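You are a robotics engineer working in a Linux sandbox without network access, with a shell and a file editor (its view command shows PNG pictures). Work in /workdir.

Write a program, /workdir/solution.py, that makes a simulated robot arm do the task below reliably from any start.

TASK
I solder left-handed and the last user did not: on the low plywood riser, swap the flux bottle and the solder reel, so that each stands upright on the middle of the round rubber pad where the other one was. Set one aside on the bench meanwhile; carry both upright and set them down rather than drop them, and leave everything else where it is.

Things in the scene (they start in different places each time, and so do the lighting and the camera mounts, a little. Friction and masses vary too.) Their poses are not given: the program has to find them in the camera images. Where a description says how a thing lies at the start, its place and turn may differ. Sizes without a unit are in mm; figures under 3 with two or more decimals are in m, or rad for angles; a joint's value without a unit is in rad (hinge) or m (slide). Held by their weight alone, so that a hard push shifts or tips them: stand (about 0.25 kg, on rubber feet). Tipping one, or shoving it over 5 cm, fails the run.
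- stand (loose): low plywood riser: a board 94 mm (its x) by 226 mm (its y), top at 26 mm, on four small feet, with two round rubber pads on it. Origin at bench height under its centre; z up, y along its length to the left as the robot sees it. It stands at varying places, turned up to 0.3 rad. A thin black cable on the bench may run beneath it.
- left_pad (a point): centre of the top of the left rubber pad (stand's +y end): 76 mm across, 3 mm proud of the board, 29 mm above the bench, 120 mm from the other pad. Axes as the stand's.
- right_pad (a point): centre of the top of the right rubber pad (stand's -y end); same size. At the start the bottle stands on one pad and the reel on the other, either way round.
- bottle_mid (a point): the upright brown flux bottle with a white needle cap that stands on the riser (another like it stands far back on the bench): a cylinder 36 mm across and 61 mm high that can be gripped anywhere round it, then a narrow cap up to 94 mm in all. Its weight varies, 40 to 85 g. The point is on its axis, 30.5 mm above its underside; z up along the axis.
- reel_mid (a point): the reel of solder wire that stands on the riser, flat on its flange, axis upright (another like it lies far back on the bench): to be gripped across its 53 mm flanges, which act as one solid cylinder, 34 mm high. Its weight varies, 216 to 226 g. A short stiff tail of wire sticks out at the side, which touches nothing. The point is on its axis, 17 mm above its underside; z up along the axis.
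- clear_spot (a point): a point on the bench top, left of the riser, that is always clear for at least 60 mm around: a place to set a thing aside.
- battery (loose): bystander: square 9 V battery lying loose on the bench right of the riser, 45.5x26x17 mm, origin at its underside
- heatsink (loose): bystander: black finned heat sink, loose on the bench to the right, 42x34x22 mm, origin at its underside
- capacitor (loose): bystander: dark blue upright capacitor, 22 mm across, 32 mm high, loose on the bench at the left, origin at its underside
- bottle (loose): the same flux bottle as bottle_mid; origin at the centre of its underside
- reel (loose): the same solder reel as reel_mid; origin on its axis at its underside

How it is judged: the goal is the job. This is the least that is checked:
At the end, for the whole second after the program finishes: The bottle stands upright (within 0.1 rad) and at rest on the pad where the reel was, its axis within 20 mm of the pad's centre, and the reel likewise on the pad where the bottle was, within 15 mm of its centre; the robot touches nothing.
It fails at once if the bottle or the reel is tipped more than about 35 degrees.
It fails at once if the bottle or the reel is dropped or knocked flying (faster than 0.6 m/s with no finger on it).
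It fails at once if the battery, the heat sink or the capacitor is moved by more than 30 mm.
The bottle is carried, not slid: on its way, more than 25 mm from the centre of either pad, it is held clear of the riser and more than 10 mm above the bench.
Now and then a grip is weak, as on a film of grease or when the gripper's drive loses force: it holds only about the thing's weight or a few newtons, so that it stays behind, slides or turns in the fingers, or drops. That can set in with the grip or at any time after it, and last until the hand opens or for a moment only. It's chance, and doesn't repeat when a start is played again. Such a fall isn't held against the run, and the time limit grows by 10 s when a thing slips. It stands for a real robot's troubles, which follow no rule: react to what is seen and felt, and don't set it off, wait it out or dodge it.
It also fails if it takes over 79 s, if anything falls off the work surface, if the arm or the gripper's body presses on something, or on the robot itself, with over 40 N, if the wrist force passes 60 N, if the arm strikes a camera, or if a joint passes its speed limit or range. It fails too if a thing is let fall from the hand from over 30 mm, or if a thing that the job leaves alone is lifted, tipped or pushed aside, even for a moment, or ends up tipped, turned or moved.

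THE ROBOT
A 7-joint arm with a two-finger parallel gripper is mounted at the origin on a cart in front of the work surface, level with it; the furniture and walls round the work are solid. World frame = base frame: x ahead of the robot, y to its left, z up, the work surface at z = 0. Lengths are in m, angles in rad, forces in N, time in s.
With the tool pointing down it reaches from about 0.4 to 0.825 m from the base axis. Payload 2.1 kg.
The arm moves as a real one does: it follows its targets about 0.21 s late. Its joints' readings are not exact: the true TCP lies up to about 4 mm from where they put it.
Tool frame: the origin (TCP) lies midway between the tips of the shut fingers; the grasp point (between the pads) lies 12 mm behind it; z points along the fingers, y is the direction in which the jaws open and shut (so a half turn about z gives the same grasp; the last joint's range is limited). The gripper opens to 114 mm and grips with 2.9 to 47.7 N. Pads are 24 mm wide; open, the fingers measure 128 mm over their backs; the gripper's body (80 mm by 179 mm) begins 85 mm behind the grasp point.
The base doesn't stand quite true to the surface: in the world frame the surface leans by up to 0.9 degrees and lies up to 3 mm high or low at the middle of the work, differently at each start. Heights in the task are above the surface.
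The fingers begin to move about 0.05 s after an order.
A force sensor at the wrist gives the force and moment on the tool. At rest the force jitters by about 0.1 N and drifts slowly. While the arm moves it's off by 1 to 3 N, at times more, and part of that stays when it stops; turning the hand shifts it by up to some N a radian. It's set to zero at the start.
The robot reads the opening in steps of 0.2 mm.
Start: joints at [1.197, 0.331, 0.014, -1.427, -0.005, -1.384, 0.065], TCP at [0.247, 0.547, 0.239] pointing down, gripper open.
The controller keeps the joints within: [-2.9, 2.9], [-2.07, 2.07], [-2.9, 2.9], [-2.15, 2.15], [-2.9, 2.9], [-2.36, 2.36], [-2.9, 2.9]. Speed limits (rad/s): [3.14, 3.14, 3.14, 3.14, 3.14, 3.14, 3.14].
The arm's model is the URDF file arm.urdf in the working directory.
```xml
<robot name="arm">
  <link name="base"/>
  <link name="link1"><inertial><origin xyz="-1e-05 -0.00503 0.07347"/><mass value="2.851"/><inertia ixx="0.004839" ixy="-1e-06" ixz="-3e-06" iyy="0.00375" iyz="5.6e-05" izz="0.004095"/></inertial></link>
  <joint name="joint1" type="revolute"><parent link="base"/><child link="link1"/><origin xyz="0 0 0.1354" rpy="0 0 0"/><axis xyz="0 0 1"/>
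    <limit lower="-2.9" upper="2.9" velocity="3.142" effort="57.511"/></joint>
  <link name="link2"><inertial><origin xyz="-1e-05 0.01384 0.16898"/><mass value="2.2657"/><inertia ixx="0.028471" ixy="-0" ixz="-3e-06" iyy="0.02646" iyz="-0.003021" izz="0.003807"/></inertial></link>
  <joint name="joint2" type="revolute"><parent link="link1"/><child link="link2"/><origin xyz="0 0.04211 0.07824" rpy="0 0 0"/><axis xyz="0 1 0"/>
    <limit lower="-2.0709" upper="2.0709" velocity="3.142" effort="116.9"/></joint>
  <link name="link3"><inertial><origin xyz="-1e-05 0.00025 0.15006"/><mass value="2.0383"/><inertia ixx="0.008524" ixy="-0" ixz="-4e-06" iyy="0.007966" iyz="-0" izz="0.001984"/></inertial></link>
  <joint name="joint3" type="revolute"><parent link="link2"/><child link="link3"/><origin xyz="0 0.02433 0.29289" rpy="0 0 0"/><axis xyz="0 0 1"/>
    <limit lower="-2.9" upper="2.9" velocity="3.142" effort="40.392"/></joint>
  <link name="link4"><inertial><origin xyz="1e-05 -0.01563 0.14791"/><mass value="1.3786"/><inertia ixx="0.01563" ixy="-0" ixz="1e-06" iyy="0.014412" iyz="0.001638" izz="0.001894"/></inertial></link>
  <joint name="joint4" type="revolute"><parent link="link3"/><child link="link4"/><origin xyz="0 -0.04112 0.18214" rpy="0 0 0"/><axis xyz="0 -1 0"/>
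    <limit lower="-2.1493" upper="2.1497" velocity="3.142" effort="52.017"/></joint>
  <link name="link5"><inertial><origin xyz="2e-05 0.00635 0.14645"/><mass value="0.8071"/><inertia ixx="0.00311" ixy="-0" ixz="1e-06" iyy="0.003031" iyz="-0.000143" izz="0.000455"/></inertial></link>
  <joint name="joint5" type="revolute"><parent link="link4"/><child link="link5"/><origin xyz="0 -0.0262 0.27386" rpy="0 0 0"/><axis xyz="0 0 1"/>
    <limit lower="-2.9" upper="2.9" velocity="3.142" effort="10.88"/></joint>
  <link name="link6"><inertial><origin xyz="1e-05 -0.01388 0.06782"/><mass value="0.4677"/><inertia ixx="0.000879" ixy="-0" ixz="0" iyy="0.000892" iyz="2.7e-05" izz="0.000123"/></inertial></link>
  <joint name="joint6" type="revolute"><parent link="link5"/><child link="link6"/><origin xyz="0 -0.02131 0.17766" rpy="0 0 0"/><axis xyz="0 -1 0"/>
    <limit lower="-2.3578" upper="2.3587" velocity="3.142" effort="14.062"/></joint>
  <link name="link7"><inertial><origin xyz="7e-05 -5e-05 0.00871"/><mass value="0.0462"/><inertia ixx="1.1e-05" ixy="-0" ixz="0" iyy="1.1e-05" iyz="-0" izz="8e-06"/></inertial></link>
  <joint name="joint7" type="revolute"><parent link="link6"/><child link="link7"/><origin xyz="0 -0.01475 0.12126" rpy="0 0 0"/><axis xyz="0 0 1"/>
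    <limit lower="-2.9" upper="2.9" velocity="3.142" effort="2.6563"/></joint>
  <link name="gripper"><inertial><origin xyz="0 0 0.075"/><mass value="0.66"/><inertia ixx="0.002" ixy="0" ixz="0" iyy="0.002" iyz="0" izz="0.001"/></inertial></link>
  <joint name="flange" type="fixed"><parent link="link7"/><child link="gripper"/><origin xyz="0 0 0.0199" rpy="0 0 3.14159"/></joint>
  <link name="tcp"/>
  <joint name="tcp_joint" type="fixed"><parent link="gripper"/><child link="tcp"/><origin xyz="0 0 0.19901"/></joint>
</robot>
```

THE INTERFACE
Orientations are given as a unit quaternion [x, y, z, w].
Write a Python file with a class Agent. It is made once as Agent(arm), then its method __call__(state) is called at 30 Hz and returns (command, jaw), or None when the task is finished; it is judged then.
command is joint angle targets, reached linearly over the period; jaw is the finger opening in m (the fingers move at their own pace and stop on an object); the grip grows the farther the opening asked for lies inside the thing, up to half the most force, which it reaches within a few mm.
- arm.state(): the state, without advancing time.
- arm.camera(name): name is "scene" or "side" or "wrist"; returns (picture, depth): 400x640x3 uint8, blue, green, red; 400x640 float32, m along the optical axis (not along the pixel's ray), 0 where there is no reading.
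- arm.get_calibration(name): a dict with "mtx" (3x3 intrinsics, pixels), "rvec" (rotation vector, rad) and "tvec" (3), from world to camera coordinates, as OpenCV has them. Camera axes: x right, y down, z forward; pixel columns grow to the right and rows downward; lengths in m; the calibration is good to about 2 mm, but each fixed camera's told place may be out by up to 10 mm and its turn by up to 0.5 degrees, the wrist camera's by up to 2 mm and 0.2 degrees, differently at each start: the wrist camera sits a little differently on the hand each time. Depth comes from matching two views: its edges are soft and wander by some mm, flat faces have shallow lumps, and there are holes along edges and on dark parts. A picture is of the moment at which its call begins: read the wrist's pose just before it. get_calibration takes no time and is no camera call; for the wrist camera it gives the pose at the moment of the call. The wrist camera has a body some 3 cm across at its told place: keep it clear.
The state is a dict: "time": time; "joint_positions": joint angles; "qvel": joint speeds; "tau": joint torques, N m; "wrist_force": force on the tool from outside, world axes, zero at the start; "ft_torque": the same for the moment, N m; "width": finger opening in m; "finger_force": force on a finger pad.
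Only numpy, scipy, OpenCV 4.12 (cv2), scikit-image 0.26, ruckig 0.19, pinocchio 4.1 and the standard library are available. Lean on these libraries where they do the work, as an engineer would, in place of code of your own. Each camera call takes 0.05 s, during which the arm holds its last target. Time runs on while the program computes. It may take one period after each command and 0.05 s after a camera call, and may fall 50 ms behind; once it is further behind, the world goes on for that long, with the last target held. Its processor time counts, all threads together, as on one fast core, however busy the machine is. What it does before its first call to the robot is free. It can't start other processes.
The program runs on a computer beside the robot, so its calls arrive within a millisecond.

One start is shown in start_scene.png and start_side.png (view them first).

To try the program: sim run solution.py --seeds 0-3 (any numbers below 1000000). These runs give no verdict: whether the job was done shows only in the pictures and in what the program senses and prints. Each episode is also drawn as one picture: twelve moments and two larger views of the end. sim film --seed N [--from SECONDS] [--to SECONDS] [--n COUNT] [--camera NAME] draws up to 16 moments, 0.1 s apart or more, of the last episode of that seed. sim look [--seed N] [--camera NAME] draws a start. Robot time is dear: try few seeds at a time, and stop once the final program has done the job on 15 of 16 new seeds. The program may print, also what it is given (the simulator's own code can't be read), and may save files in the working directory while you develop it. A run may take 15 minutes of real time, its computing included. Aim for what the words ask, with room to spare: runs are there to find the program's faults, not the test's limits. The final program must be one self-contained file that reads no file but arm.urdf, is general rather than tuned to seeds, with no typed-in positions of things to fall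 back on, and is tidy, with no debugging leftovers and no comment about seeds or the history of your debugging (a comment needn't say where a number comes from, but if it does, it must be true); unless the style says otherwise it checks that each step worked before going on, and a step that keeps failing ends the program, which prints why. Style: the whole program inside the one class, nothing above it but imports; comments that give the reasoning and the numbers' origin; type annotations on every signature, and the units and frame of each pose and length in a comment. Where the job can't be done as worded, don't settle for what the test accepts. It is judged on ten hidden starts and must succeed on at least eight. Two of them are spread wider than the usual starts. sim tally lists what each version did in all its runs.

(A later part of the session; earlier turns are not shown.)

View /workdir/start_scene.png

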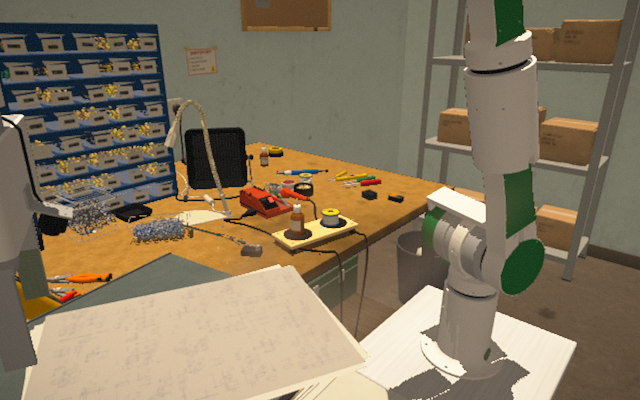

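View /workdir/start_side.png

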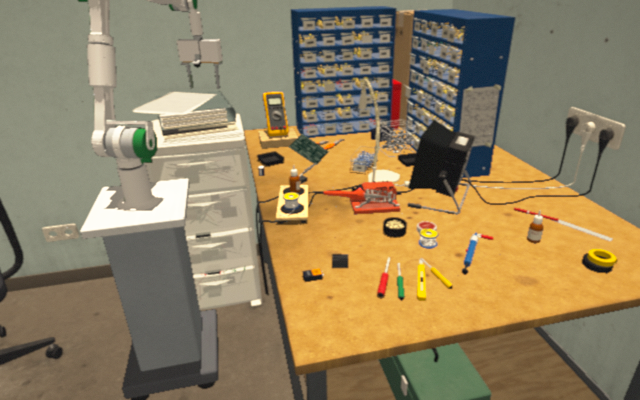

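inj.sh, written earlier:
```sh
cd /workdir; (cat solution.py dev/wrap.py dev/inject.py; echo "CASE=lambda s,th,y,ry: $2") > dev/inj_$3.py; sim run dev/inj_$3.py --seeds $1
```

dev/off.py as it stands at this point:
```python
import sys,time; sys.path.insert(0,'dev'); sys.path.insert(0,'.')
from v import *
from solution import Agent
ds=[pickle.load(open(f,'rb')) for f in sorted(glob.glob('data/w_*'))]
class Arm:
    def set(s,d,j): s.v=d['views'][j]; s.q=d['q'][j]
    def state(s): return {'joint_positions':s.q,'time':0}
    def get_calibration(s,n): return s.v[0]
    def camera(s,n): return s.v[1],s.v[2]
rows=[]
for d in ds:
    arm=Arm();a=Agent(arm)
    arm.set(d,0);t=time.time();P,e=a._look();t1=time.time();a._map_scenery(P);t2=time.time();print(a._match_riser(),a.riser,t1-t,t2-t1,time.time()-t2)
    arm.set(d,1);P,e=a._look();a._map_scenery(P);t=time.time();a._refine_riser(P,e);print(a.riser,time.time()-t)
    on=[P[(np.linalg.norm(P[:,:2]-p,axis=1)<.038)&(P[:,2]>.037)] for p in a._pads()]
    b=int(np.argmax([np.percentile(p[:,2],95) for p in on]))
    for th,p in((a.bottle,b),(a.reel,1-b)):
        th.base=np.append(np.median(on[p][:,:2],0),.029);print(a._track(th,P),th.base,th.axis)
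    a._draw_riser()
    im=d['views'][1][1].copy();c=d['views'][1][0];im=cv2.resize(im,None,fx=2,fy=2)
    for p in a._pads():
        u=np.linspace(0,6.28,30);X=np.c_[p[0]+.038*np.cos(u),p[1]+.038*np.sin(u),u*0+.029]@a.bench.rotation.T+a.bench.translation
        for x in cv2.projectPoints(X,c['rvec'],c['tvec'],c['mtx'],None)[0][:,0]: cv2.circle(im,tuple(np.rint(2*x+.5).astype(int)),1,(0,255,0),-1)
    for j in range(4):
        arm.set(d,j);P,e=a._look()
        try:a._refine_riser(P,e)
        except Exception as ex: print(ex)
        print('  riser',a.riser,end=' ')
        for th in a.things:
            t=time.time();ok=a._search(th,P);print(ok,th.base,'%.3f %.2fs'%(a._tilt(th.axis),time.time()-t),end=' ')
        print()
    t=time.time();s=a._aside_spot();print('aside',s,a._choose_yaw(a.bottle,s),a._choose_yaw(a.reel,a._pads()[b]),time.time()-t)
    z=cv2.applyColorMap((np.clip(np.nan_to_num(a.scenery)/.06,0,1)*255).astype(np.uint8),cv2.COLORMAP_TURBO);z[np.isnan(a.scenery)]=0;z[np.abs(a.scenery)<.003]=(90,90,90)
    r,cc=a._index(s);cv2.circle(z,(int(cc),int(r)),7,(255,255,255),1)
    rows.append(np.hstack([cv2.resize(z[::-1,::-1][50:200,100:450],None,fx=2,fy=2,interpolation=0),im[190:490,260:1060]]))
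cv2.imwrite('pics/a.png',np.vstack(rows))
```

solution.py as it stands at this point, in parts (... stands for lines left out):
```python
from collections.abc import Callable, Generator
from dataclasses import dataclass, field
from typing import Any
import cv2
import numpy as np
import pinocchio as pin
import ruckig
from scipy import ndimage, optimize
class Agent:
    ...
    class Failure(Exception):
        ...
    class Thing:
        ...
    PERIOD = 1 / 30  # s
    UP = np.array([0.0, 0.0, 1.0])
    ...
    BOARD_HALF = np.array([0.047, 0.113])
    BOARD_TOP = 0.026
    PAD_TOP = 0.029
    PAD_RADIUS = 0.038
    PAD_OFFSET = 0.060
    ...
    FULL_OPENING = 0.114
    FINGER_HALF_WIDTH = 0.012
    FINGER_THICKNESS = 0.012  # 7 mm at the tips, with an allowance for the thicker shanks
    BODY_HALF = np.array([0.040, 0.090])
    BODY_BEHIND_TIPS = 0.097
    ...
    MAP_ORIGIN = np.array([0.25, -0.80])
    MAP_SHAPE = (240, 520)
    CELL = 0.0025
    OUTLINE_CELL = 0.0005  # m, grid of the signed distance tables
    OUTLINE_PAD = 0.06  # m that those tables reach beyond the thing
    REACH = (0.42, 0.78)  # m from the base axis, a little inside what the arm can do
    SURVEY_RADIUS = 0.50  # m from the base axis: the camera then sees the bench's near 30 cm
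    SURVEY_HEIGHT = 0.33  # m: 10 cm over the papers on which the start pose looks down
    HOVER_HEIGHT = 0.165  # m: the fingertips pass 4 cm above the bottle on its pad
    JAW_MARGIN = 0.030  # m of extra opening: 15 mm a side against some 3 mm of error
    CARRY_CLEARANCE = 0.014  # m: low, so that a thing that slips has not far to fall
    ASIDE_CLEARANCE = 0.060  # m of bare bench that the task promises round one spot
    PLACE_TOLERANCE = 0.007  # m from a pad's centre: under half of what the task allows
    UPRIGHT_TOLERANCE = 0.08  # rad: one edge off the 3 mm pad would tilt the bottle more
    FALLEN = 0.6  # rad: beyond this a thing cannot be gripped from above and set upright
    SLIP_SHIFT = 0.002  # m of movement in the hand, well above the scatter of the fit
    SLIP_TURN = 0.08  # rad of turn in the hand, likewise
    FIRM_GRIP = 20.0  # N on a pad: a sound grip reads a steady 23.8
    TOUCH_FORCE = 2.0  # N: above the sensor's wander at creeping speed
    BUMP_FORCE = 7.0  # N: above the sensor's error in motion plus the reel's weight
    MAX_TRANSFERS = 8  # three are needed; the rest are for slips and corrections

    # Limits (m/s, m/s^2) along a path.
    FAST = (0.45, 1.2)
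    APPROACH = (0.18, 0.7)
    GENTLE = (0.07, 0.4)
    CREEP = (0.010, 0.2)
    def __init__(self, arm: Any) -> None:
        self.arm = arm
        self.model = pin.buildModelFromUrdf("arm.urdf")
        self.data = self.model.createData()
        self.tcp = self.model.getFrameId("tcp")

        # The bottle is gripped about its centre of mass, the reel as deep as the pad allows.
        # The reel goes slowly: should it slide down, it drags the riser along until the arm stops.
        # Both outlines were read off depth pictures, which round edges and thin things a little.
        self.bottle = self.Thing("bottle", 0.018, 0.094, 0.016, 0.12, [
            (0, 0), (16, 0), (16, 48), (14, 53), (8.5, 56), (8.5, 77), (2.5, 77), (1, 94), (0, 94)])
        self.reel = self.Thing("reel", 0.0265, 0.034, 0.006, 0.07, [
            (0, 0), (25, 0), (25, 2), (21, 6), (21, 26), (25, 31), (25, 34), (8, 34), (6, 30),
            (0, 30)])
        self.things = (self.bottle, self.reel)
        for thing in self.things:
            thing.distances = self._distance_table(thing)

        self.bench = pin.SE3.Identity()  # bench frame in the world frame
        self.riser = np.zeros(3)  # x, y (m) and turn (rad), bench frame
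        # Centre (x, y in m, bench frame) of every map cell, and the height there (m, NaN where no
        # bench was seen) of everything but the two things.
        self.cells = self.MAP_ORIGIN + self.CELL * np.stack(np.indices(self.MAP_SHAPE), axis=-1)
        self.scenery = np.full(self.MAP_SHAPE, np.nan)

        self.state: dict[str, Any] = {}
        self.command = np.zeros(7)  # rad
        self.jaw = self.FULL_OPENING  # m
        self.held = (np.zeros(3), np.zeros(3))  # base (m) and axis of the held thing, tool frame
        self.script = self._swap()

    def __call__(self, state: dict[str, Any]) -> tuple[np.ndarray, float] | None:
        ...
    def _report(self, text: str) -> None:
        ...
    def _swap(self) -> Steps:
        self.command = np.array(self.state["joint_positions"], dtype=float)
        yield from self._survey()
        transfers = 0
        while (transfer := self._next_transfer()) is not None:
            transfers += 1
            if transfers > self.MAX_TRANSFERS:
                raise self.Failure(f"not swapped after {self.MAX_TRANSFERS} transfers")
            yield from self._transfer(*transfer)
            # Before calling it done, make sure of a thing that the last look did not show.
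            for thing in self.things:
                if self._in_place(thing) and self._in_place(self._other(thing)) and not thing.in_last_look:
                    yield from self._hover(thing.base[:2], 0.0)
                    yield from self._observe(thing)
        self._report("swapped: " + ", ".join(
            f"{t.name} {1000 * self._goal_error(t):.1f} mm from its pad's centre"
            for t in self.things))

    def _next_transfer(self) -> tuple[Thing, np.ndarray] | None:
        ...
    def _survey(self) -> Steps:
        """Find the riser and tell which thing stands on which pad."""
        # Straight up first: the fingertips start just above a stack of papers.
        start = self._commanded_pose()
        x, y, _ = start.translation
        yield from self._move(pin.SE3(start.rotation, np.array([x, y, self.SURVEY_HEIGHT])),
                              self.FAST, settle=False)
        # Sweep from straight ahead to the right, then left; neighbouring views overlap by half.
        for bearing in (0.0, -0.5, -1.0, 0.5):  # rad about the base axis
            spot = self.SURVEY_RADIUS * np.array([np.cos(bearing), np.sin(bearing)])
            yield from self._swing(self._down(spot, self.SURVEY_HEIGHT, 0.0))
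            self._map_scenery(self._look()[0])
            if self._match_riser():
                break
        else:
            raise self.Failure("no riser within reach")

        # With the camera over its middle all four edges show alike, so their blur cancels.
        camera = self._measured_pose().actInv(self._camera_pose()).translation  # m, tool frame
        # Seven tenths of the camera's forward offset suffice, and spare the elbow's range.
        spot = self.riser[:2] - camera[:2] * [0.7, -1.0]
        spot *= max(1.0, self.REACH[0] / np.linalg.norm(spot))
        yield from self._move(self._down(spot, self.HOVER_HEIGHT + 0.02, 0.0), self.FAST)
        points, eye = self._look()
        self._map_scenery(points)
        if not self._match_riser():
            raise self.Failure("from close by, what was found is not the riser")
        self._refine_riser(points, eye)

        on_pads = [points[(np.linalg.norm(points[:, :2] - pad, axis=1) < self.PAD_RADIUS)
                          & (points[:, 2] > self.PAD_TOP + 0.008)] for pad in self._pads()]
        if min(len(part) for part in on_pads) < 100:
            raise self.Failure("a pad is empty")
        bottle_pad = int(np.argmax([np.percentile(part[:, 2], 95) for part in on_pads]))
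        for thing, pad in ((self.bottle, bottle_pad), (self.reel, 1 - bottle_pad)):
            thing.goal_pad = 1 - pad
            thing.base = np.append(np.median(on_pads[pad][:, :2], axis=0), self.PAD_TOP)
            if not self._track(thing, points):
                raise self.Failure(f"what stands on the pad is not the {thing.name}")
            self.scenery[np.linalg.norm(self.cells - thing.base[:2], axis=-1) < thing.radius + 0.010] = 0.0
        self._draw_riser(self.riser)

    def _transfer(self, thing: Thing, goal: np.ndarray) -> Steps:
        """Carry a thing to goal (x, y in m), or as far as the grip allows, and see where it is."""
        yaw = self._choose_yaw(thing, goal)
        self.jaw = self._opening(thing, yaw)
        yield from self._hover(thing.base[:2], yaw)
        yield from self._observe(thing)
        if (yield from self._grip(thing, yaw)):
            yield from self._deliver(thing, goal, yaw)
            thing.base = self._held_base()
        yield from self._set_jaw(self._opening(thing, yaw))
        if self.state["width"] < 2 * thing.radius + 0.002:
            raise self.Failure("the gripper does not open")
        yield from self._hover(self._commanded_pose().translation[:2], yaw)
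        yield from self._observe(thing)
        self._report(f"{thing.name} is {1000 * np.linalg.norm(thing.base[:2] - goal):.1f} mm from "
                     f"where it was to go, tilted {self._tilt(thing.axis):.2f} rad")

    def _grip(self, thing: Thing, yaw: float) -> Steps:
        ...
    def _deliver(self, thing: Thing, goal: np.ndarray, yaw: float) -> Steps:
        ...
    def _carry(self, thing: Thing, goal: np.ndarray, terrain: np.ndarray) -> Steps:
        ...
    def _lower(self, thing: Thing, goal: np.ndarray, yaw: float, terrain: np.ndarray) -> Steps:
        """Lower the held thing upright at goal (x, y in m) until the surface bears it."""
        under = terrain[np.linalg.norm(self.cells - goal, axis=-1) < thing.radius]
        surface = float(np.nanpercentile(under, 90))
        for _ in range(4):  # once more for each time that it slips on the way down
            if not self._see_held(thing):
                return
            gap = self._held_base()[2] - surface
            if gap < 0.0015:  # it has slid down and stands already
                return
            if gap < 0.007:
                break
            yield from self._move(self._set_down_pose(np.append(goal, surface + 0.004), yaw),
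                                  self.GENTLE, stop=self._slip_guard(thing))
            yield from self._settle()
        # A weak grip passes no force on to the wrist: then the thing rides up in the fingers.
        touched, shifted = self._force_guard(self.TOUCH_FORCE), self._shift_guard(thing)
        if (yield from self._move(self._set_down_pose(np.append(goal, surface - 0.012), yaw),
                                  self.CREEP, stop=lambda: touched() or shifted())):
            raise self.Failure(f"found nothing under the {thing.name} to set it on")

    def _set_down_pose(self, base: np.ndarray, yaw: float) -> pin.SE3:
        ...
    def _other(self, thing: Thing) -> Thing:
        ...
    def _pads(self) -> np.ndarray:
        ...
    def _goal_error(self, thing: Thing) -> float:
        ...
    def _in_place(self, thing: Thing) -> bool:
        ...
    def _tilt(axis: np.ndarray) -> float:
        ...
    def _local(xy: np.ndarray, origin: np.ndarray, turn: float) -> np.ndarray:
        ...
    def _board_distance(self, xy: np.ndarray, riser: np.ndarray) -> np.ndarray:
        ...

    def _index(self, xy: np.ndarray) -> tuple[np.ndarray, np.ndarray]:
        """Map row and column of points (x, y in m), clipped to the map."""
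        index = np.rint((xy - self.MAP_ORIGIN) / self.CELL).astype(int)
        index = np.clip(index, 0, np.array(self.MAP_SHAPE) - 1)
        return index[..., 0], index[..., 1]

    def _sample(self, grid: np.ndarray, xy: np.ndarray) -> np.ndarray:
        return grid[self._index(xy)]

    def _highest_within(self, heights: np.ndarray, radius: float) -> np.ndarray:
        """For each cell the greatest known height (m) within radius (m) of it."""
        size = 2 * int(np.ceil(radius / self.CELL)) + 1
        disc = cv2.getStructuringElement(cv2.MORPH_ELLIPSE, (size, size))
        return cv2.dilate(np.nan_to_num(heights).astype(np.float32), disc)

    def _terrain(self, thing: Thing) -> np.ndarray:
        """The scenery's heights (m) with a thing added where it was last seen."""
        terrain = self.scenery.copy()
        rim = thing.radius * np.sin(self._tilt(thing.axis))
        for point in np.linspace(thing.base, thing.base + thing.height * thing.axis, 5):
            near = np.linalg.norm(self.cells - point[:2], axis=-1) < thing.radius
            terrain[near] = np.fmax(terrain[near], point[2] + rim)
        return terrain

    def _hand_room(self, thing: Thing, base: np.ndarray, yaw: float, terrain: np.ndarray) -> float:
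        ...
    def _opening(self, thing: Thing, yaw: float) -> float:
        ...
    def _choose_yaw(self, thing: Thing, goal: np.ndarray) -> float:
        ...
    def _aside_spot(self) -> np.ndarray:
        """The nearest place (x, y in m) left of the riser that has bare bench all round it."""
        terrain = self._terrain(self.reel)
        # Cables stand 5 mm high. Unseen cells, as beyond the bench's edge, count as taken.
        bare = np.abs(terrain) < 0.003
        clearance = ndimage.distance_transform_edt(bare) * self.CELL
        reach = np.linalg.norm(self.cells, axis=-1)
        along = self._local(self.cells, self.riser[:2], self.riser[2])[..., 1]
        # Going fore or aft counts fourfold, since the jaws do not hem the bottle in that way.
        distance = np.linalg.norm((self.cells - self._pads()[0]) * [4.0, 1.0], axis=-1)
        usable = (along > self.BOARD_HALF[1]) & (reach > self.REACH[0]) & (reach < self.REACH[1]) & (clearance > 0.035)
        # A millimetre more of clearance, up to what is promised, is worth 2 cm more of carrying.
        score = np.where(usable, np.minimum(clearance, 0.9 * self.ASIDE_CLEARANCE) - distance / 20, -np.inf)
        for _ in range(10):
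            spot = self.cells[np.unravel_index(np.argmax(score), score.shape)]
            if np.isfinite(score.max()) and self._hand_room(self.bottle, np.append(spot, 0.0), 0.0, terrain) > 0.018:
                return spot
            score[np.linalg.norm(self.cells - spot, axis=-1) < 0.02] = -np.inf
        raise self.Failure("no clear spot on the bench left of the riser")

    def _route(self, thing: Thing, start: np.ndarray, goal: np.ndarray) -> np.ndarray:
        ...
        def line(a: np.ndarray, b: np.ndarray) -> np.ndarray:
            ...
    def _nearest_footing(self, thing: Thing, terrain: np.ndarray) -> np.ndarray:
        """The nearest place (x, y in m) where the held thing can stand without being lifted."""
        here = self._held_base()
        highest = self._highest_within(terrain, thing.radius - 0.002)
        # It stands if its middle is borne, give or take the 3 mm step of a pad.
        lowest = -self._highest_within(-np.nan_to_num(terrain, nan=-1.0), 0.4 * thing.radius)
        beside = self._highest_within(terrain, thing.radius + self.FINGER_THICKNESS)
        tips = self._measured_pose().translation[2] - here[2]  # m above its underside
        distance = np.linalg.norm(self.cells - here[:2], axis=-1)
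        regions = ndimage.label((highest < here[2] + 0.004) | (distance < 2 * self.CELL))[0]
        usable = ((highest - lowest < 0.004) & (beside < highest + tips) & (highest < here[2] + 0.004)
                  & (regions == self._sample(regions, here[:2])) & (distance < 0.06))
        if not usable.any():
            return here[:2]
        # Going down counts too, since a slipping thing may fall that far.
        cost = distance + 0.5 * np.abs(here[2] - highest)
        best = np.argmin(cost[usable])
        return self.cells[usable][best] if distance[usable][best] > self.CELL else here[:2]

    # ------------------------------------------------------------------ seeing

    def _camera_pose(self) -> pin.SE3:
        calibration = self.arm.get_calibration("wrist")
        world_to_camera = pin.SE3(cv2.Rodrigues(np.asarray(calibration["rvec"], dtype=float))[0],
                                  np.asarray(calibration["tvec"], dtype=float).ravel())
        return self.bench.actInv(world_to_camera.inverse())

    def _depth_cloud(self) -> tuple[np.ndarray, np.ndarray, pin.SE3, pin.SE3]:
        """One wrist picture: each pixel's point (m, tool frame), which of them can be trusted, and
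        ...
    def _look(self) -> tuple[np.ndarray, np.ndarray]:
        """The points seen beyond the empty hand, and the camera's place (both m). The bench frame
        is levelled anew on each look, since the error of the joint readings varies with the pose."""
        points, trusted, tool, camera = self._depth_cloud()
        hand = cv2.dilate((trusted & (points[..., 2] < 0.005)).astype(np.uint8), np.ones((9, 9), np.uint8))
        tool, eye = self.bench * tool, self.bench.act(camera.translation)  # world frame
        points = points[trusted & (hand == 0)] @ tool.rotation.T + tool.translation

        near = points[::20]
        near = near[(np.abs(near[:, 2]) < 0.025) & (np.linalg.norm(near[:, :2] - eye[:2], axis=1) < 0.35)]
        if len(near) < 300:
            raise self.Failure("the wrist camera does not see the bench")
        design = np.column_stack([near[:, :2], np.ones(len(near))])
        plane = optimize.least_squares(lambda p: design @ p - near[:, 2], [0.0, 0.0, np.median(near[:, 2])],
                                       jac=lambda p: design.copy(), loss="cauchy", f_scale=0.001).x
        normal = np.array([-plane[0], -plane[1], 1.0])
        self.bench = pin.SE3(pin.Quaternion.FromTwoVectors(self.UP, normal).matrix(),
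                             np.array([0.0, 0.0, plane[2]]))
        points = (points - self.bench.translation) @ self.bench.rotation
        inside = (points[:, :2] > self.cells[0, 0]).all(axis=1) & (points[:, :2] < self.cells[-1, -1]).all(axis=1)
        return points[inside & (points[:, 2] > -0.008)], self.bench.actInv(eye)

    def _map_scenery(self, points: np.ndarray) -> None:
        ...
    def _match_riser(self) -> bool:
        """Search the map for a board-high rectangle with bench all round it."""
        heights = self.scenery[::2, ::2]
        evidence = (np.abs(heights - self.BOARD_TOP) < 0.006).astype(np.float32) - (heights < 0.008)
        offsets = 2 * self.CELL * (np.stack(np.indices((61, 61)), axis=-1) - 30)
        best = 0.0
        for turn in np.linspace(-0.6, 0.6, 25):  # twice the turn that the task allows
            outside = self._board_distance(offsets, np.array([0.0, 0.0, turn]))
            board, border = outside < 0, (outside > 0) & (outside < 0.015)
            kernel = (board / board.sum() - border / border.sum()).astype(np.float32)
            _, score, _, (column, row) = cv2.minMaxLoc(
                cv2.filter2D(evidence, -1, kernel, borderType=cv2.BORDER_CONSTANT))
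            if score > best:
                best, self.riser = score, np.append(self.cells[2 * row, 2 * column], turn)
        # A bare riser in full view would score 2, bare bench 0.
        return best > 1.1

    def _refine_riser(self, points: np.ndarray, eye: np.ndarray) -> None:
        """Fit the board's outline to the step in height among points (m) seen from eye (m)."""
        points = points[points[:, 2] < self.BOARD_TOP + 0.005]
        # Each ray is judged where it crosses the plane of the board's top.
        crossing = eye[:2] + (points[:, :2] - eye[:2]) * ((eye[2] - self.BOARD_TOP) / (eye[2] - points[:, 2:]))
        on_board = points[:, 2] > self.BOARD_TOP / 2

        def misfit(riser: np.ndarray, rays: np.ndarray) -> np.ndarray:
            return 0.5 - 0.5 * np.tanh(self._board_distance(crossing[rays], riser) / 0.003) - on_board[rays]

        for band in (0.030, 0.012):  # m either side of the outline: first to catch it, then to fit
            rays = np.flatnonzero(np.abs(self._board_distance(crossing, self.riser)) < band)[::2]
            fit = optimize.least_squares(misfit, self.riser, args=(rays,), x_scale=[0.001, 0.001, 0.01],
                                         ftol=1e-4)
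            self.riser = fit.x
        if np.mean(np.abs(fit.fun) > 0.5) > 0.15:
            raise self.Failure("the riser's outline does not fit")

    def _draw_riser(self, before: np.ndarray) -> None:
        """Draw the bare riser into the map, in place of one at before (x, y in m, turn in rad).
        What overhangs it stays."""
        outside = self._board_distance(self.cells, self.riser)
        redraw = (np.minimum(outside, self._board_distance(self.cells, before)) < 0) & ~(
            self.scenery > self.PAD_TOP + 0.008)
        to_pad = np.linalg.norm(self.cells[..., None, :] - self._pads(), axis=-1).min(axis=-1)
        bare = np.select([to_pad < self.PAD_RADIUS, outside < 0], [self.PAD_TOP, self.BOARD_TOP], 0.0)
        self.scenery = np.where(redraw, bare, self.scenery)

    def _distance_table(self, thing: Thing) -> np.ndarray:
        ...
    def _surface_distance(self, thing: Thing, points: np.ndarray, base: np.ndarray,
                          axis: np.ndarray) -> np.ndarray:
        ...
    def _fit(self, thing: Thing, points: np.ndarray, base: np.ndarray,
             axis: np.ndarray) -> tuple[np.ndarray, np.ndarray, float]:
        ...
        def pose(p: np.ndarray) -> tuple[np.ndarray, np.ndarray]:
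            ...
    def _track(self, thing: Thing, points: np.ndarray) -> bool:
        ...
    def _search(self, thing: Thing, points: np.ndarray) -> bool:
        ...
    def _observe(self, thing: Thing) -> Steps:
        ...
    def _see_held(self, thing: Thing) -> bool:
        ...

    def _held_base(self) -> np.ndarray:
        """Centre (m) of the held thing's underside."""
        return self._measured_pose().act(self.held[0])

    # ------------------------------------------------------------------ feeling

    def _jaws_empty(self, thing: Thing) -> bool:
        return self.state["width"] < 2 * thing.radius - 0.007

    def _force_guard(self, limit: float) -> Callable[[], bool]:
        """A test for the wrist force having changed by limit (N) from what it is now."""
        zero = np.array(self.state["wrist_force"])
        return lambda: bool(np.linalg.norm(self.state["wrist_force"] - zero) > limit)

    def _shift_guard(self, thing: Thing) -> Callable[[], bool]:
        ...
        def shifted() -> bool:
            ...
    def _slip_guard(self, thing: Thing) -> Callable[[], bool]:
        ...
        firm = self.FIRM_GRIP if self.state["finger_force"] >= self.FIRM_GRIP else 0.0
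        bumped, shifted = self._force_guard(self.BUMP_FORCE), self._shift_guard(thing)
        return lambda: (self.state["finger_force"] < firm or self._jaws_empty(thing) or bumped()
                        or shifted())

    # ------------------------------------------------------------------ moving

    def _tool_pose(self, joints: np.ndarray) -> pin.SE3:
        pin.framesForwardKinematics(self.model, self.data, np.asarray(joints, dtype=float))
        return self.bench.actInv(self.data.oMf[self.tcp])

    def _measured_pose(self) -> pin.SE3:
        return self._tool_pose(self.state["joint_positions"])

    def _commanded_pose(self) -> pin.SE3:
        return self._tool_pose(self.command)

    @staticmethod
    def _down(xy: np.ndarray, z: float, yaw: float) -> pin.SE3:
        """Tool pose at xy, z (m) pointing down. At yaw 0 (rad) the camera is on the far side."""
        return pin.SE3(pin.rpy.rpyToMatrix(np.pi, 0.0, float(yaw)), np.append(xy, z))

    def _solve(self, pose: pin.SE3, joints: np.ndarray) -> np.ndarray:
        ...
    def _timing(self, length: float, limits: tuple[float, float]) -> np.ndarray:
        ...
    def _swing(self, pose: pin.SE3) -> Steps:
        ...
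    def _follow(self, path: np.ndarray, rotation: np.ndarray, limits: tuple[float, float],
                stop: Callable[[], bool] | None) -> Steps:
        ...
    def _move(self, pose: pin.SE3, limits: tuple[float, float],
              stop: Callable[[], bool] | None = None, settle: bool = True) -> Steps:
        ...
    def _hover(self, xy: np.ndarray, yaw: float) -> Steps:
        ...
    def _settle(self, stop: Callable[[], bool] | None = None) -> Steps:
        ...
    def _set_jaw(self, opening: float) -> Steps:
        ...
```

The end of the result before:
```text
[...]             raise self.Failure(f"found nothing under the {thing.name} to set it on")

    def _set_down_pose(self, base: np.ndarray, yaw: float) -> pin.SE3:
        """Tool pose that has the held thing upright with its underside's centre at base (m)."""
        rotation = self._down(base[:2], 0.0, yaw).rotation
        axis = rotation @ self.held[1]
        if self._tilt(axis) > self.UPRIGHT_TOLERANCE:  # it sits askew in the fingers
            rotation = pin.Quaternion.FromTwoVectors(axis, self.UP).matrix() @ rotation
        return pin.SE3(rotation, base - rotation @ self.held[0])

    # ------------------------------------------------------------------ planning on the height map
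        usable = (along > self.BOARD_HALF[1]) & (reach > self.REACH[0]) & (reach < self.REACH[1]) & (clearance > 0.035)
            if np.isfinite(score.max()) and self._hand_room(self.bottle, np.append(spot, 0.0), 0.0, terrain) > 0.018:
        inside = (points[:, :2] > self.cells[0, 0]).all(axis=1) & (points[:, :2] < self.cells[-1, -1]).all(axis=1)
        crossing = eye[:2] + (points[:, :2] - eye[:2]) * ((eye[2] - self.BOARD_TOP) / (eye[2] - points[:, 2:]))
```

```bash
cd /workdir; python - <<'E'
s=open('solution.py').read()
def rep(a,b):
    global s
    assert s.count(a)==1,a
    s=s.replace(a,b)
rep("MAX_TRANSFERS = 8 ","MAX_TRANSFERS = 10 ")
rep("""            for thing in self.things:
                if self._in_place(thing) and self._in_place(self._other(thing)) and not thing.in_last_look:
""","""            for thing in self.things:
                if all(map(self._in_place, self.things)) and not thing.in_last_look:
""")
rep("""            self.scenery[np.linalg.norm(self.cells - thing.base[:2], axis=-1) < thing.radius + 0.010] = 0.0
""","""            self.scenery[self._distance_from(thing.base) < thing.radius + 0.010] = 0.0
""")
rep("terrain[np.linalg.norm(self.cells - goal, axis=-1) < thing.radius]","terrain[self._distance_from(goal) < thing.radius]")
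rep("np.linalg.norm(self.cells - point[:2], axis=-1) < thing.radius","self._distance_from(point) < thing.radius")
rep("np.linalg.norm(self.cells - spot, axis=-1) < 0.02","self._distance_from(spot) < 0.02")
rep("np.linalg.norm(self.cells - here[:2], axis=-1)","self._distance_from(here)")
rep("np.linalg.norm(self.cells[..., None, :] - self._pads(), axis=-1).min(axis=-1)","np.minimum(*map(self._distance_from, self._pads()))")
rep("""    def _sample(self, grid: np.ndarray, xy: np.ndarray) -> np.ndarray:
        return grid[self._index(xy)]
""",'''    def _sample(self, grid: np.ndarray, xy: np.ndarray) -> np.ndarray:
        """A map's values at points (x, y in m)."""
        return grid[self._index(xy)]

    def _distance_from(self, point: np.ndarray) -> np.ndarray:
        """Each cell's horizontal distance (m) from a point (m)."""
        return np.linalg.norm(self.cells - point[:2], axis=-1)
''')
rep("Cables stand 5 mm high.","Cables show as over 5 mm high.")
rep("""        usable = (along > self.BOARD_HALF[1]) & (reach > self.REACH[0]) & (reach < self.REACH[1]) & (clearance > 0.035)
""","""        usable = ((along > self.BOARD_HALF[1]) & (reach > self.REACH[0]) & (reach < self.REACH[1])
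                  & (clearance > 2 * self.bottle.radius))
""")
rep("""        score = np.where(usable, np.minimum(clearance, 0.9 * self.ASIDE_CLEARANCE) - distance / 20, -np.inf)
""","""        score = np.minimum(clearance, 0.9 * self.ASIDE_CLEARANCE) - distance / 20
        score[~usable] = -np.inf
""")
rep("up to what is promised","up to nearly what is promised")
rep("is worth 2 cm more of carrying.","is worth 2 cm of carrying.")
rep("""            if np.isfinite(score.max()) and self._hand_room(self.bottle, np.append(spot, 0.0), 0.0, terrain) > 0.018:
""","""            room = self._hand_room(self.bottle, np.append(spot, 0.0), 0.0, terrain)
            if np.isfinite(score.max()) and room > 0.018:
""")
rep("""        inside = (points[:, :2] > self.cells[0, 0]).all(axis=1) & (points[:, :2] < self.cells[-1, -1]).all(axis=1)
""","""        inside = ((points[:, :2] > self.cells[0, 0]) & (points[:, :2] < self.cells[-1, -1])).all(axis=1)
""")
rep("""        crossing = eye[:2] + (points[:, :2] - eye[:2]) * ((eye[2] - self.BOARD_TOP) / (eye[2] - points[:, 2:]))
""","""        reach = (eye[2] - self.BOARD_TOP) / (eye[2] - points[:, 2:])
        crossing = eye[:2] + reach * (points[:, :2] - eye[:2])
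""")
rep("""    def _camera_pose(self) -> pin.SE3:
""","""    def _camera_pose(self) -> pin.SE3:
        \"\"\"The wrist camera's pose (m, bench frame).\"\"\"
""")
rep("""    def _tool_pose(self, joints: np.ndarray) -> pin.SE3:
""","""    def _tool_pose(self, joints: np.ndarray) -> pin.SE3:
        \"\"\"The tool's pose (m, bench frame) at joint angles (rad).\"\"\"
""")
rep("""    def _measured_pose(self) -> pin.SE3:
""","""    def _measured_pose(self) -> pin.SE3:
        \"\"\"Where the tool is by the joint readings (m, bench frame).\"\"\"
""")
rep("""    def _commanded_pose(self) -> pin.SE3:
""","""    def _commanded_pose(self) -> pin.SE3:
        \"\"\"Where the tool was last told to go (m, bench frame).\"\"\"
""")
rep("""    def _jaws_empty(self, thing: Thing) -> bool:
""","""    def _jaws_empty(self, thing: Thing) -> bool:
        \"\"\"Whether the fingers have closed most of the 10 mm by which they squeeze the thing.\"\"\"
""")
rep("""        \"\"\"Carry a thing to goal (x, y in m), or as far as the grip allows, and see where it is.\"\"\"
""","""        \"\"\"Carry a thing to goal (x, y in m), or as far as the grip allows, and see where it is.
        Here and below, yaw is the hand's turn (rad) about the vertical.\"\"\"
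""")
open('solution.py','w').write(s)
E
sed 's/return best > 1.1/print("score",best); return best > 1.1/' solution.py > /tmp/solution.py; sed "s#sys.path.insert(0,'.')#sys.path.insert(0,'/tmp')#; s/a._draw_riser()/a._draw_riser(a.riser)/" dev/off.py > dev/off2.py; python dev/off2.py | grep score
sed -n 330,640p solution.py; sh dev/inj.sh 3 "th is s.bottle and y>ry-0.024" f
```

```text
score 1.4786127805709839
score 1.499860167503357
score 1.4123069047927856
score 1.4536036252975464
score 1.6526685953140259
score 1.5195813179016113

    # ------------------------------------------------------------------ planning on the height map

    def _other(self, thing: Thing) -> Thing:
        return self.reel if thing is self.bottle else self.bottle

    def _pads(self) -> np.ndarray:
        """Centres (x, y in m) of the left and the right pad."""
        along = np.array([-np.sin(self.riser[2]), np.cos(self.riser[2])])
        return self.riser[:2] + np.outer([self.PAD_OFFSET, -self.PAD_OFFSET], along)

    def _goal_error(self, thing: Thing) -> float:
        """Distance (m) from the thing's underside to the centre of the pad it belongs on."""
        return float(np.linalg.norm(thing.base - np.append(self._pads()[thing.goal_pad], self.PAD_TOP)))

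    def _in_place(self, thing: Thing) -> bool:
        return (self._goal_error(thing) < self.PLACE_TOLERANCE
                and self._tilt(thing.axis) < self.UPRIGHT_TOLERANCE)

    @staticmethod
    def _tilt(axis: np.ndarray) -> float:
        """Angle (rad) of a unit vector from the vertical."""
        return float(np.arccos(np.clip(axis[2], -1.0, 1.0)))

    @staticmethod
    def _local(xy: np.ndarray, origin: np.ndarray, turn: float) -> np.ndarray:
        """Points (x, y in m) in the frame that lies at origin (m), turned by turn (rad)."""
        c, s = np.cos(turn), np.sin(turn)
        return (xy - origin) @ np.array([[c, -s], [s, c]])

    def _board_distance(self, xy: np.ndarray, riser: np.ndarray) -> np.ndarray:
        """How far (m) points lie outside the outline of a board at riser (x, y, turn)."""
        return (np.abs(self._local(xy, riser[:2], riser[2])) - self.BOARD_HALF).max(axis=-1)

    def _index(self, xy: np.ndarray) -> tuple[np.ndarray, np.ndarray]:
        """Map row and column of points (x, y in m), clipped to the map."""
        index = np.rint((xy - self.MAP_ORIGIN) / self.CELL).astype(int)
        index = np.clip(index, 0, np.array(self.MAP_SHAPE) - 1)
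        return index[..., 0], index[..., 1]

    def _sample(self, grid: np.ndarray, xy: np.ndarray) -> np.ndarray:
        """A map's values at points (x, y in m)."""
        return grid[self._index(xy)]

    def _distance_from(self, point: np.ndarray) -> np.ndarray:
        """Each cell's horizontal distance (m) from a point (m)."""
        return np.linalg.norm(self.cells - point[:2], axis=-1)

    def _highest_within(self, heights: np.ndarray, radius: float) -> np.ndarray:
        """For each cell the greatest known height (m) within radius (m) of it."""
        size = 2 * int(np.ceil(radius / self.CELL)) + 1
        disc = cv2.getStructuringElement(cv2.MORPH_ELLIPSE, (size, size))
        return cv2.dilate(np.nan_to_num(heights).astype(np.float32), disc)

    def _terrain(self, thing: Thing) -> np.ndarray:
        """The scenery's heights (m) with a thing added where it was last seen."""
        terrain = self.scenery.copy()
        rim = thing.radius * np.sin(self._tilt(thing.axis))
        for point in np.linspace(thing.base, thing.base + thing.height * thing.axis, 5):
            near = self._distance_from(point) < thing.radius
            terrain[near] = np.fmax(terrain[near], point[2] + rim)
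        return terrain

    def _hand_room(self, thing: Thing, base: np.ndarray, yaw: float, terrain: np.ndarray) -> float:
        """Sideways room (m, at most 20 mm) round the open hand at a thing standing at base (m)."""
        tips = base[2] + thing.tip_height
        fingers = np.array([self.FINGER_HALF_WIDTH,
                            thing.radius + self.JAW_MARGIN / 2 + self.FINGER_THICKNESS])
        room = 0.020
        for half, bottom in ((fingers, tips - 0.002),
                             (self.BODY_HALF, tips + self.BODY_BEHIND_TIPS - 0.010)):
            outside = np.abs(self._local(self.cells[terrain > bottom], base[:2], yaw)) - half
            room = min(room, outside.max(axis=1).min(initial=room))
        return room

    def _opening(self, thing: Thing, yaw: float) -> float:
        """Jaw opening (m) for coming to or leaving a thing: less than usual where room is short."""
        room = self._hand_room(thing, thing.base, yaw, self._terrain(self._other(thing)))
        return 2 * thing.radius + float(np.clip(self.JAW_MARGIN + 2 * room, 0.012, self.JAW_MARGIN))

    def _choose_yaw(self, thing: Thing, goal: np.ndarray) -> float:
        """The hand's turn (rad) that leaves it room both where the thing is and at goal (x, y in m).
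        Zero is preferred: the jaws then close along the way to go, and keep a slipping thing upright."""
        terrain = self._terrain(self._other(thing))
        ends = (thing.base, np.append(goal, np.nan_to_num(self._sample(self.scenery, goal))))
        return max(np.linspace(-1.5, 1.5, 13), key=lambda yaw: min(
            min(self._hand_room(thing, end, yaw, terrain) for end in ends), 0.008) - 0.001 * abs(yaw))

    def _aside_spot(self) -> np.ndarray:
        """The nearest place (x, y in m) left of the riser that has bare bench all round it."""
        terrain = self._terrain(self.reel)
        # Cables show as over 5 mm high. Unseen cells, as beyond the bench's edge, count as taken.
        bare = np.abs(terrain) < 0.003
        clearance = ndimage.distance_transform_edt(bare) * self.CELL
        reach = np.linalg.norm(self.cells, axis=-1)
        along = self._local(self.cells, self.riser[:2], self.riser[2])[..., 1]
        # Going fore or aft counts fourfold, since the jaws do not hem the bottle in that way.
        distance = np.linalg.norm((self.cells - self._pads()[0]) * [4.0, 1.0], axis=-1)
        usable = ((along > self.BOARD_HALF[1]) & (reach > self.REACH[0]) & (reach < self.REACH[1])
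                  & (clearance > 2 * self.bottle.radius))
        # A millimetre more of clearance, up to nearly what is promised, is worth 2 cm of carrying.
        score = np.minimum(clearance, 0.9 * self.ASIDE_CLEARANCE) - distance / 20
        score[~usable] = -np.inf
        for _ in range(10):
            spot = self.cells[np.unravel_index(np.argmax(score), score.shape)]
            room = self._hand_room(self.bottle, np.append(spot, 0.0), 0.0, terrain)
            if np.isfinite(score.max()) and room > 0.018:
                return spot
            score[self._distance_from(spot) < 0.02] = -np.inf
        raise self.Failure("no clear spot on the bench left of the riser")

    def _route(self, thing: Thing, start: np.ndarray, goal: np.ndarray) -> np.ndarray:
        """Points (x, y in m) a cell apart along which to carry a thing from start to goal (m)."""
        def line(a: np.ndarray, b: np.ndarray) -> np.ndarray:
            return np.linspace(a, b, int(np.linalg.norm(b - a) / self.CELL) + 2)

        # Where it must cross the reel, the bottle crosses its middle: a bottle that slips onto
        # the rim to one side topples, since the jaws do not hem it in that way.
        route = line(start, goal)
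        middle = self.reel.base[:2]
        miss = np.linalg.norm(route - middle, axis=1)
        if thing is self.bottle and miss.min() < min(self.reel.radius + thing.radius, miss[0], miss[-1]):
            return np.vstack([line(start, middle), line(middle, goal)[1:]])
        return route

    def _nearest_footing(self, thing: Thing, terrain: np.ndarray) -> np.ndarray:
        """The nearest place (x, y in m) where the held thing can stand without being lifted."""
        here = self._held_base()
        highest = self._highest_within(terrain, thing.radius - 0.002)
        # It stands if its middle is borne, give or take the 3 mm step of a pad.
        lowest = -self._highest_within(-np.nan_to_num(terrain, nan=-1.0), 0.4 * thing.radius)
        beside = self._highest_within(terrain, thing.radius + self.FINGER_THICKNESS)
        tips = self._measured_pose().translation[2] - here[2]  # m above its underside
        distance = self._distance_from(here)
        regions = ndimage.label((highest < here[2] + 0.004) | (distance < 2 * self.CELL))[0]
        usable = ((highest - lowest < 0.004) & (beside < highest + tips) & (highest < here[2] + 0.004)
                  & (regions == self._sample(regions, here[:2])) & (distance < 0.06))
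        if not usable.any():
            return here[:2]
        # Going down counts too, since a slipping thing may fall that far.
        cost = distance + 0.5 * np.abs(here[2] - highest)
        best = np.argmin(cost[usable])
        return self.cells[usable][best] if distance[usable][best] > self.CELL else here[:2]

    # ------------------------------------------------------------------ seeing

    def _camera_pose(self) -> pin.SE3:
        """The wrist camera's pose (m, bench frame)."""
        calibration = self.arm.get_calibration("wrist")
        world_to_camera = pin.SE3(cv2.Rodrigues(np.asarray(calibration["rvec"], dtype=float))[0],
                                  np.asarray(calibration["tvec"], dtype=float).ravel())
        return self.bench.actInv(world_to_camera.inverse())

    def _depth_cloud(self) -> tuple[np.ndarray, np.ndarray, pin.SE3, pin.SE3]:
        """One wrist picture: each pixel's point (m, tool frame), which of them can be trusted, and
        the tool's and the camera's pose."""
        self.state = self.arm.state()
        tool, camera = self._measured_pose(), self._camera_pose()
        matrix = np.asarray(self.arm.get_calibration("wrist")["mtx"])
        depth = cv2.medianBlur(self.arm.camera("wrist")[1], 3)
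        # Soft edges smear points along the rays. They show as a jump of depth that would take a
        # surface seen at under 10 degrees: 0.04 of the distance across three pixels.
        jump = cv2.morphologyEx(depth, cv2.MORPH_GRADIENT, np.ones((3, 3), np.uint8))
        trusted = (depth > 0) & (jump < 0.04 * depth)
        rows, columns = np.indices(depth.shape, dtype=np.float32)
        pixels = cv2.merge([columns * depth, rows * depth, depth])
        mount = tool.actInv(camera)
        points = cv2.transform(pixels, np.column_stack([mount.rotation @ np.linalg.inv(matrix),
                                                        mount.translation]))
        return points, trusted, tool, camera

    def _look(self) -> tuple[np.ndarray, np.ndarray]:
        """The points seen beyond the empty hand, and the camera's place (both m). The bench frame
        is levelled anew on each look, since the error of the joint readings varies with the pose."""
        points, trusted, tool, camera = self._depth_cloud()
        hand = cv2.dilate((trusted & (points[..., 2] < 0.005)).astype(np.uint8), np.ones((9, 9), np.uint8))
        tool, eye = self.bench * tool, self.bench.act(camera.translation)  # world frame
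        points = points[trusted & (hand == 0)] @ tool.rotation.T + tool.translation

        near = points[::20]
        near = near[(np.abs(near[:, 2]) < 0.025) & (np.linalg.norm(near[:, :2] - eye[:2], axis=1) < 0.35)]
        if len(near) < 300:
            raise self.Failure("the wrist camera does not see the bench")
        design = np.column_stack([near[:, :2], np.ones(len(near))])
        plane = optimize.least_squares(lambda p: design @ p - near[:, 2], [0.0, 0.0, np.median(near[:, 2])],
                                       jac=lambda p: design.copy(), loss="cauchy", f_scale=0.001).x
        normal = np.array([-plane[0], -plane[1], 1.0])
        self.bench = pin.SE3(pin.Quaternion.FromTwoVectors(self.UP, normal).matrix(),
                             np.array([0.0, 0.0, plane[2]]))
        points = (points - self.bench.translation) @ self.bench.rotation
        inside = ((points[:, :2] > self.cells[0, 0]) & (points[:, :2] < self.cells[-1, -1])).all(axis=1)
        return points[inside & (points[:, 2] > -0.008)], self.bench.actInv(eye)

    def _map_scenery(self, points: np.ndarray) -> None:
        """Write the highest of the points (m) in each cell into the map."""
        seen = np.full(self.MAP_SHAPE, -1.0)
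        np.maximum.at(seen, self._index(points[:, :2]), points[:, 2])
        # Cells that fell between pixels take their neighbours' height.
        seen = np.where(seen > -1, seen, ndimage.grey_closing(seen, 3))
        # A newer look is a closer one and wins, except where it only sees beneath an overhang.
        overhung = self.scenery > seen + 0.015
        self.scenery = np.where((seen > -1) & ~overhung, seen, self.scenery)

    def _match_riser(self) -> bool:
        """Search the map for a board-high rectangle with bench all round it."""
        heights = self.scenery[::2, ::2]
        evidence = (np.abs(heights - self.BOARD_TOP) < 0.006).astype(np.float32) - (heights < 0.008)
        offsets = 2 * self.CELL * (np.stack(np.indices((61, 61)), axis=-1) - 30)
        best = 0.0
        for turn in np.linspace(-0.6, 0.6, 25):  # twice the turn that the task allows
            outside = self._board_distance(offsets, np.array([0.0, 0.0, turn]))
            board, border = outside < 0, (outside > 0) & (outside < 0.015)
            kernel = (board / board.sum() - border / border.sum()).astype(np.float32)
            _, score, _, (column, row) = cv2.minMaxLoc(
                cv2.filter2D(evidence, -1, kernel, borderType=cv2.BORDER_CONSTANT))
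            if score > best:
                best, self.riser = score, np.append(self.cells[2 * row, 2 * column], turn)
        # A bare riser in full view would score 2, bare bench 0.
        return best > 1.1

    def _refine_riser(self, points: np.ndarray, eye: np.ndarray) -> None:
        """Fit the board's outline to the step in height among points (m) seen from eye (m)."""
        points = points[points[:, 2] < self.BOARD_TOP + 0.005]
        # Each ray is judged where it crosses the plane of the board's top.
        reach = (eye[2] - self.BOARD_TOP) / (eye[2] - points[:, 2:])
        crossing = eye[:2] + reach * (points[:, :2] - eye[:2])
        on_board = points[:, 2] > self.BOARD_TOP / 2

        def misfit(riser: np.ndarray, rays: np.ndarray) -> np.ndarray:
            return 0.5 - 0.5 * np.tanh(self._board_distance(crossing[rays], riser) / 0.003) - on_board[rays]

        for band in (0.030, 0.012):  # m either side of the outline: first to catch it, then to fit
            rays = np.flatnonzero(np.abs(self._board_distance(crossing, self.riser)) < band)[::2]
            fit = optimize.least_squares(misfit, self.riser, args=(rays,), x_scale=[0.001, 0.001, 0.01],
                                         ftol=1e-4)
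            self.riser = fit.x
        if np.mean(np.abs(fit.fun) > 0.5) > 0.15:
            raise self.Failure("the riser's outline does not fit")

    def _draw_riser(self, before: np.ndarray) -> None:
        """Draw the bare riser into the map, in place of one at before (x, y in m, turn in rad).
        What overhangs it stays."""
        outside = self._board_distance(self.cells, self.riser)
        redraw = (np.minimum(outside, self._board_distance(self.cells, before)) < 0) & ~(
            self.scenery > self.PAD_TOP + 0.008)
        to_pad = np.minimum(*map(self._distance_from, self._pads()))
        bare = np.select([to_pad < self.PAD_RADIUS, outside < 0], [self.PAD_TOP, self.BOARD_TOP], 0.0)
        self.scenery = np.where(redraw, bare, self.scenery)

    def _distance_table(self, thing: Thing) -> np.ndarray:
        """Signed distance (m) to the thing's outline, by height (rows) and radius (columns)."""
        scale = 0.001 / self.OUTLINE_CELL
        pad = round(self.OUTLINE_PAD / self.OUTLINE_CELL)
        solid = np.zeros((round(thing.height / self.OUTLINE_CELL) + 2 * pad,
                          round(thing.radius / self.OUTLINE_CELL) + pad), np.uint8)
        cv2.fillPoly(solid, [np.rint(np.array(thing.outline) * scale + [0, pad]).astype(np.int32)], 1)
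        table = ndimage.distance_transform_edt(solid == 0) - ndimage.distance_transform_edt(solid)
        return ndimage.gaussian_filter(table, 1.0) * self.OUTLINE_CELL

    def _surface_distance(self, thing: Thing, points: np.ndarray, base: np.ndarray,
                          axis: np.ndarray) -> np.ndarray:
        """Signed distance (m) of points from the thing posed at base (m) and axis, in any one frame."""
        along = (points - base) @ axis
        radial = np.linalg.norm(points - base - np.outer(along, axis), axis=1)
        return ndimage.map_coordinates(thing.distances, np.array([along + self.OUTLINE_PAD, radial])
                                       / self.OUTLINE_CELL, order=1, mode="nearest")

    def _fit(self, thing: Thing, points: np.ndarray, base: np.ndarray,
             axis: np.ndarray) -> tuple[np.ndarray, np.ndarray, float]:
        """Fit the thing to points (m) from a first guess, in any one frame. Returns its base (m),
        its axis and the share of the points that lie on it."""
        points = points[::max(1, len(points) // 500)]
        across = np.linalg.svd(axis[None])[2][1:]
        lever = 0.7 * thing.height  # m up the axis: it turns about the part that is best seen

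        def pose(p: np.ndarray) -> tuple[np.ndarray, np.ndarray]:
            turned = axis + p[3:] @ across / 30  # 1 in p moves its surface by about 1 mm
            turned /= np.linalg.norm(turned)
            return base + lever * (axis - turned) + p[:3] / 1000, turned

        fit = optimize.least_squares(lambda p: 1000 * self._surface_distance(thing, points, *pose(p)),
                                     np.zeros(5), loss="cauchy", f_scale=1.5, ftol=1e-4, max_nfev=25)
        return *pose(fit.x), float(np.mean(np.abs(fit.fun) < 2.5))

    def _track(self, thing: Thing, points: np.ndarray) -> bool:
        """Update the thing's pose if it is among the points (m) near where it was last seen."""
        near = points[(np.linalg.norm(points - thing.base, axis=1) < thing.height + thing.radius)
                      & (points[:, 2] > thing.base[2] + 0.008)]
        near = near[self._surface_distance(thing, near, thing.base, thing.axis) < 0.010]
        if len(near) < 150:
            return False
        base, axis, share = self._fit(thing, near, thing.base, thing.axis)
        if share < 0.7:
            return False
        thing.base, thing.axis = base, axis
        return True

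    def _search(self, thing: Thing, points: np.ndarray) -> bool:
        """Update the thing's pose if it is among the points (m) that the map does not explain."""
        other = self._other(thing)
        # Small unseen patches are the shadows of low things; wide ones may hide anything.
        hidden = ndimage.binary_opening(np.isnan(self.scenery), iterations=4)
        explained = self._highest_within(np.where(hidden, 1.0, self.scenery), 0.004) + 0.008
        points = points[points[:, 2] > self._sample(explained, points[:, :2])]
        points = points[self._surface_distance(other, points, other.base, other.axis) > 0.005]
        occupied = np.zeros(self.MAP_SHAPE, bool)
        occupied[self._index(points[:, :2])] = True
        labels = self._sample(ndimage.label(ndimage.binary_dilation(occupied))[0], points[:, :2])
        blobs = [points[labels == label] for label in np.flatnonzero(np.bincount(labels) > 150)]
        for blob in sorted(blobs, key=lambda b: np.linalg.norm(b.mean(axis=0) - thing.base))[:3]:
            # However it lies, the thing shows a breadth of at least its radius every way.
seed 3: ran (49.78 s, 1.35 s of it while the program computed)
  peaks (forces smoothed over 0.04 s; joint_speed as a share of its limit): {'wrist_N': 2.91, 'joint_speed': 0.36}
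  printed:
    INJECT 11.6667 bottle [ 0.49132882 -0.31271261  0.07741822] 0.04138036872353666 0.06524553860995985
     11.8 s  the grip on the bottle is failing (0.1 N on a pad)
     13.8 s  bottle is 130.3 mm from where it was to go, tilted 0.01 rad
     24.6 s  bottle is 1.1 mm from where it was to go, tilted 0.03 rad
     36.5 s  reel is 1.3 mm from where it was to go, tilted 0.00 rad
     47.8 s  bottle is 1.4 mm from where it was to go, tilted 0.01 rad
     47.8 s  swapped: bottle 2.3 mm from its pad's centre, reel 2.0 mm from its pad's centre
    /workdir/data/r_217145970.pkl [ 0.49059764 -0.35358987  0.04962012]
seed 3 drawn, picture: /workdir/pics/film_26_3.png
1 run
```

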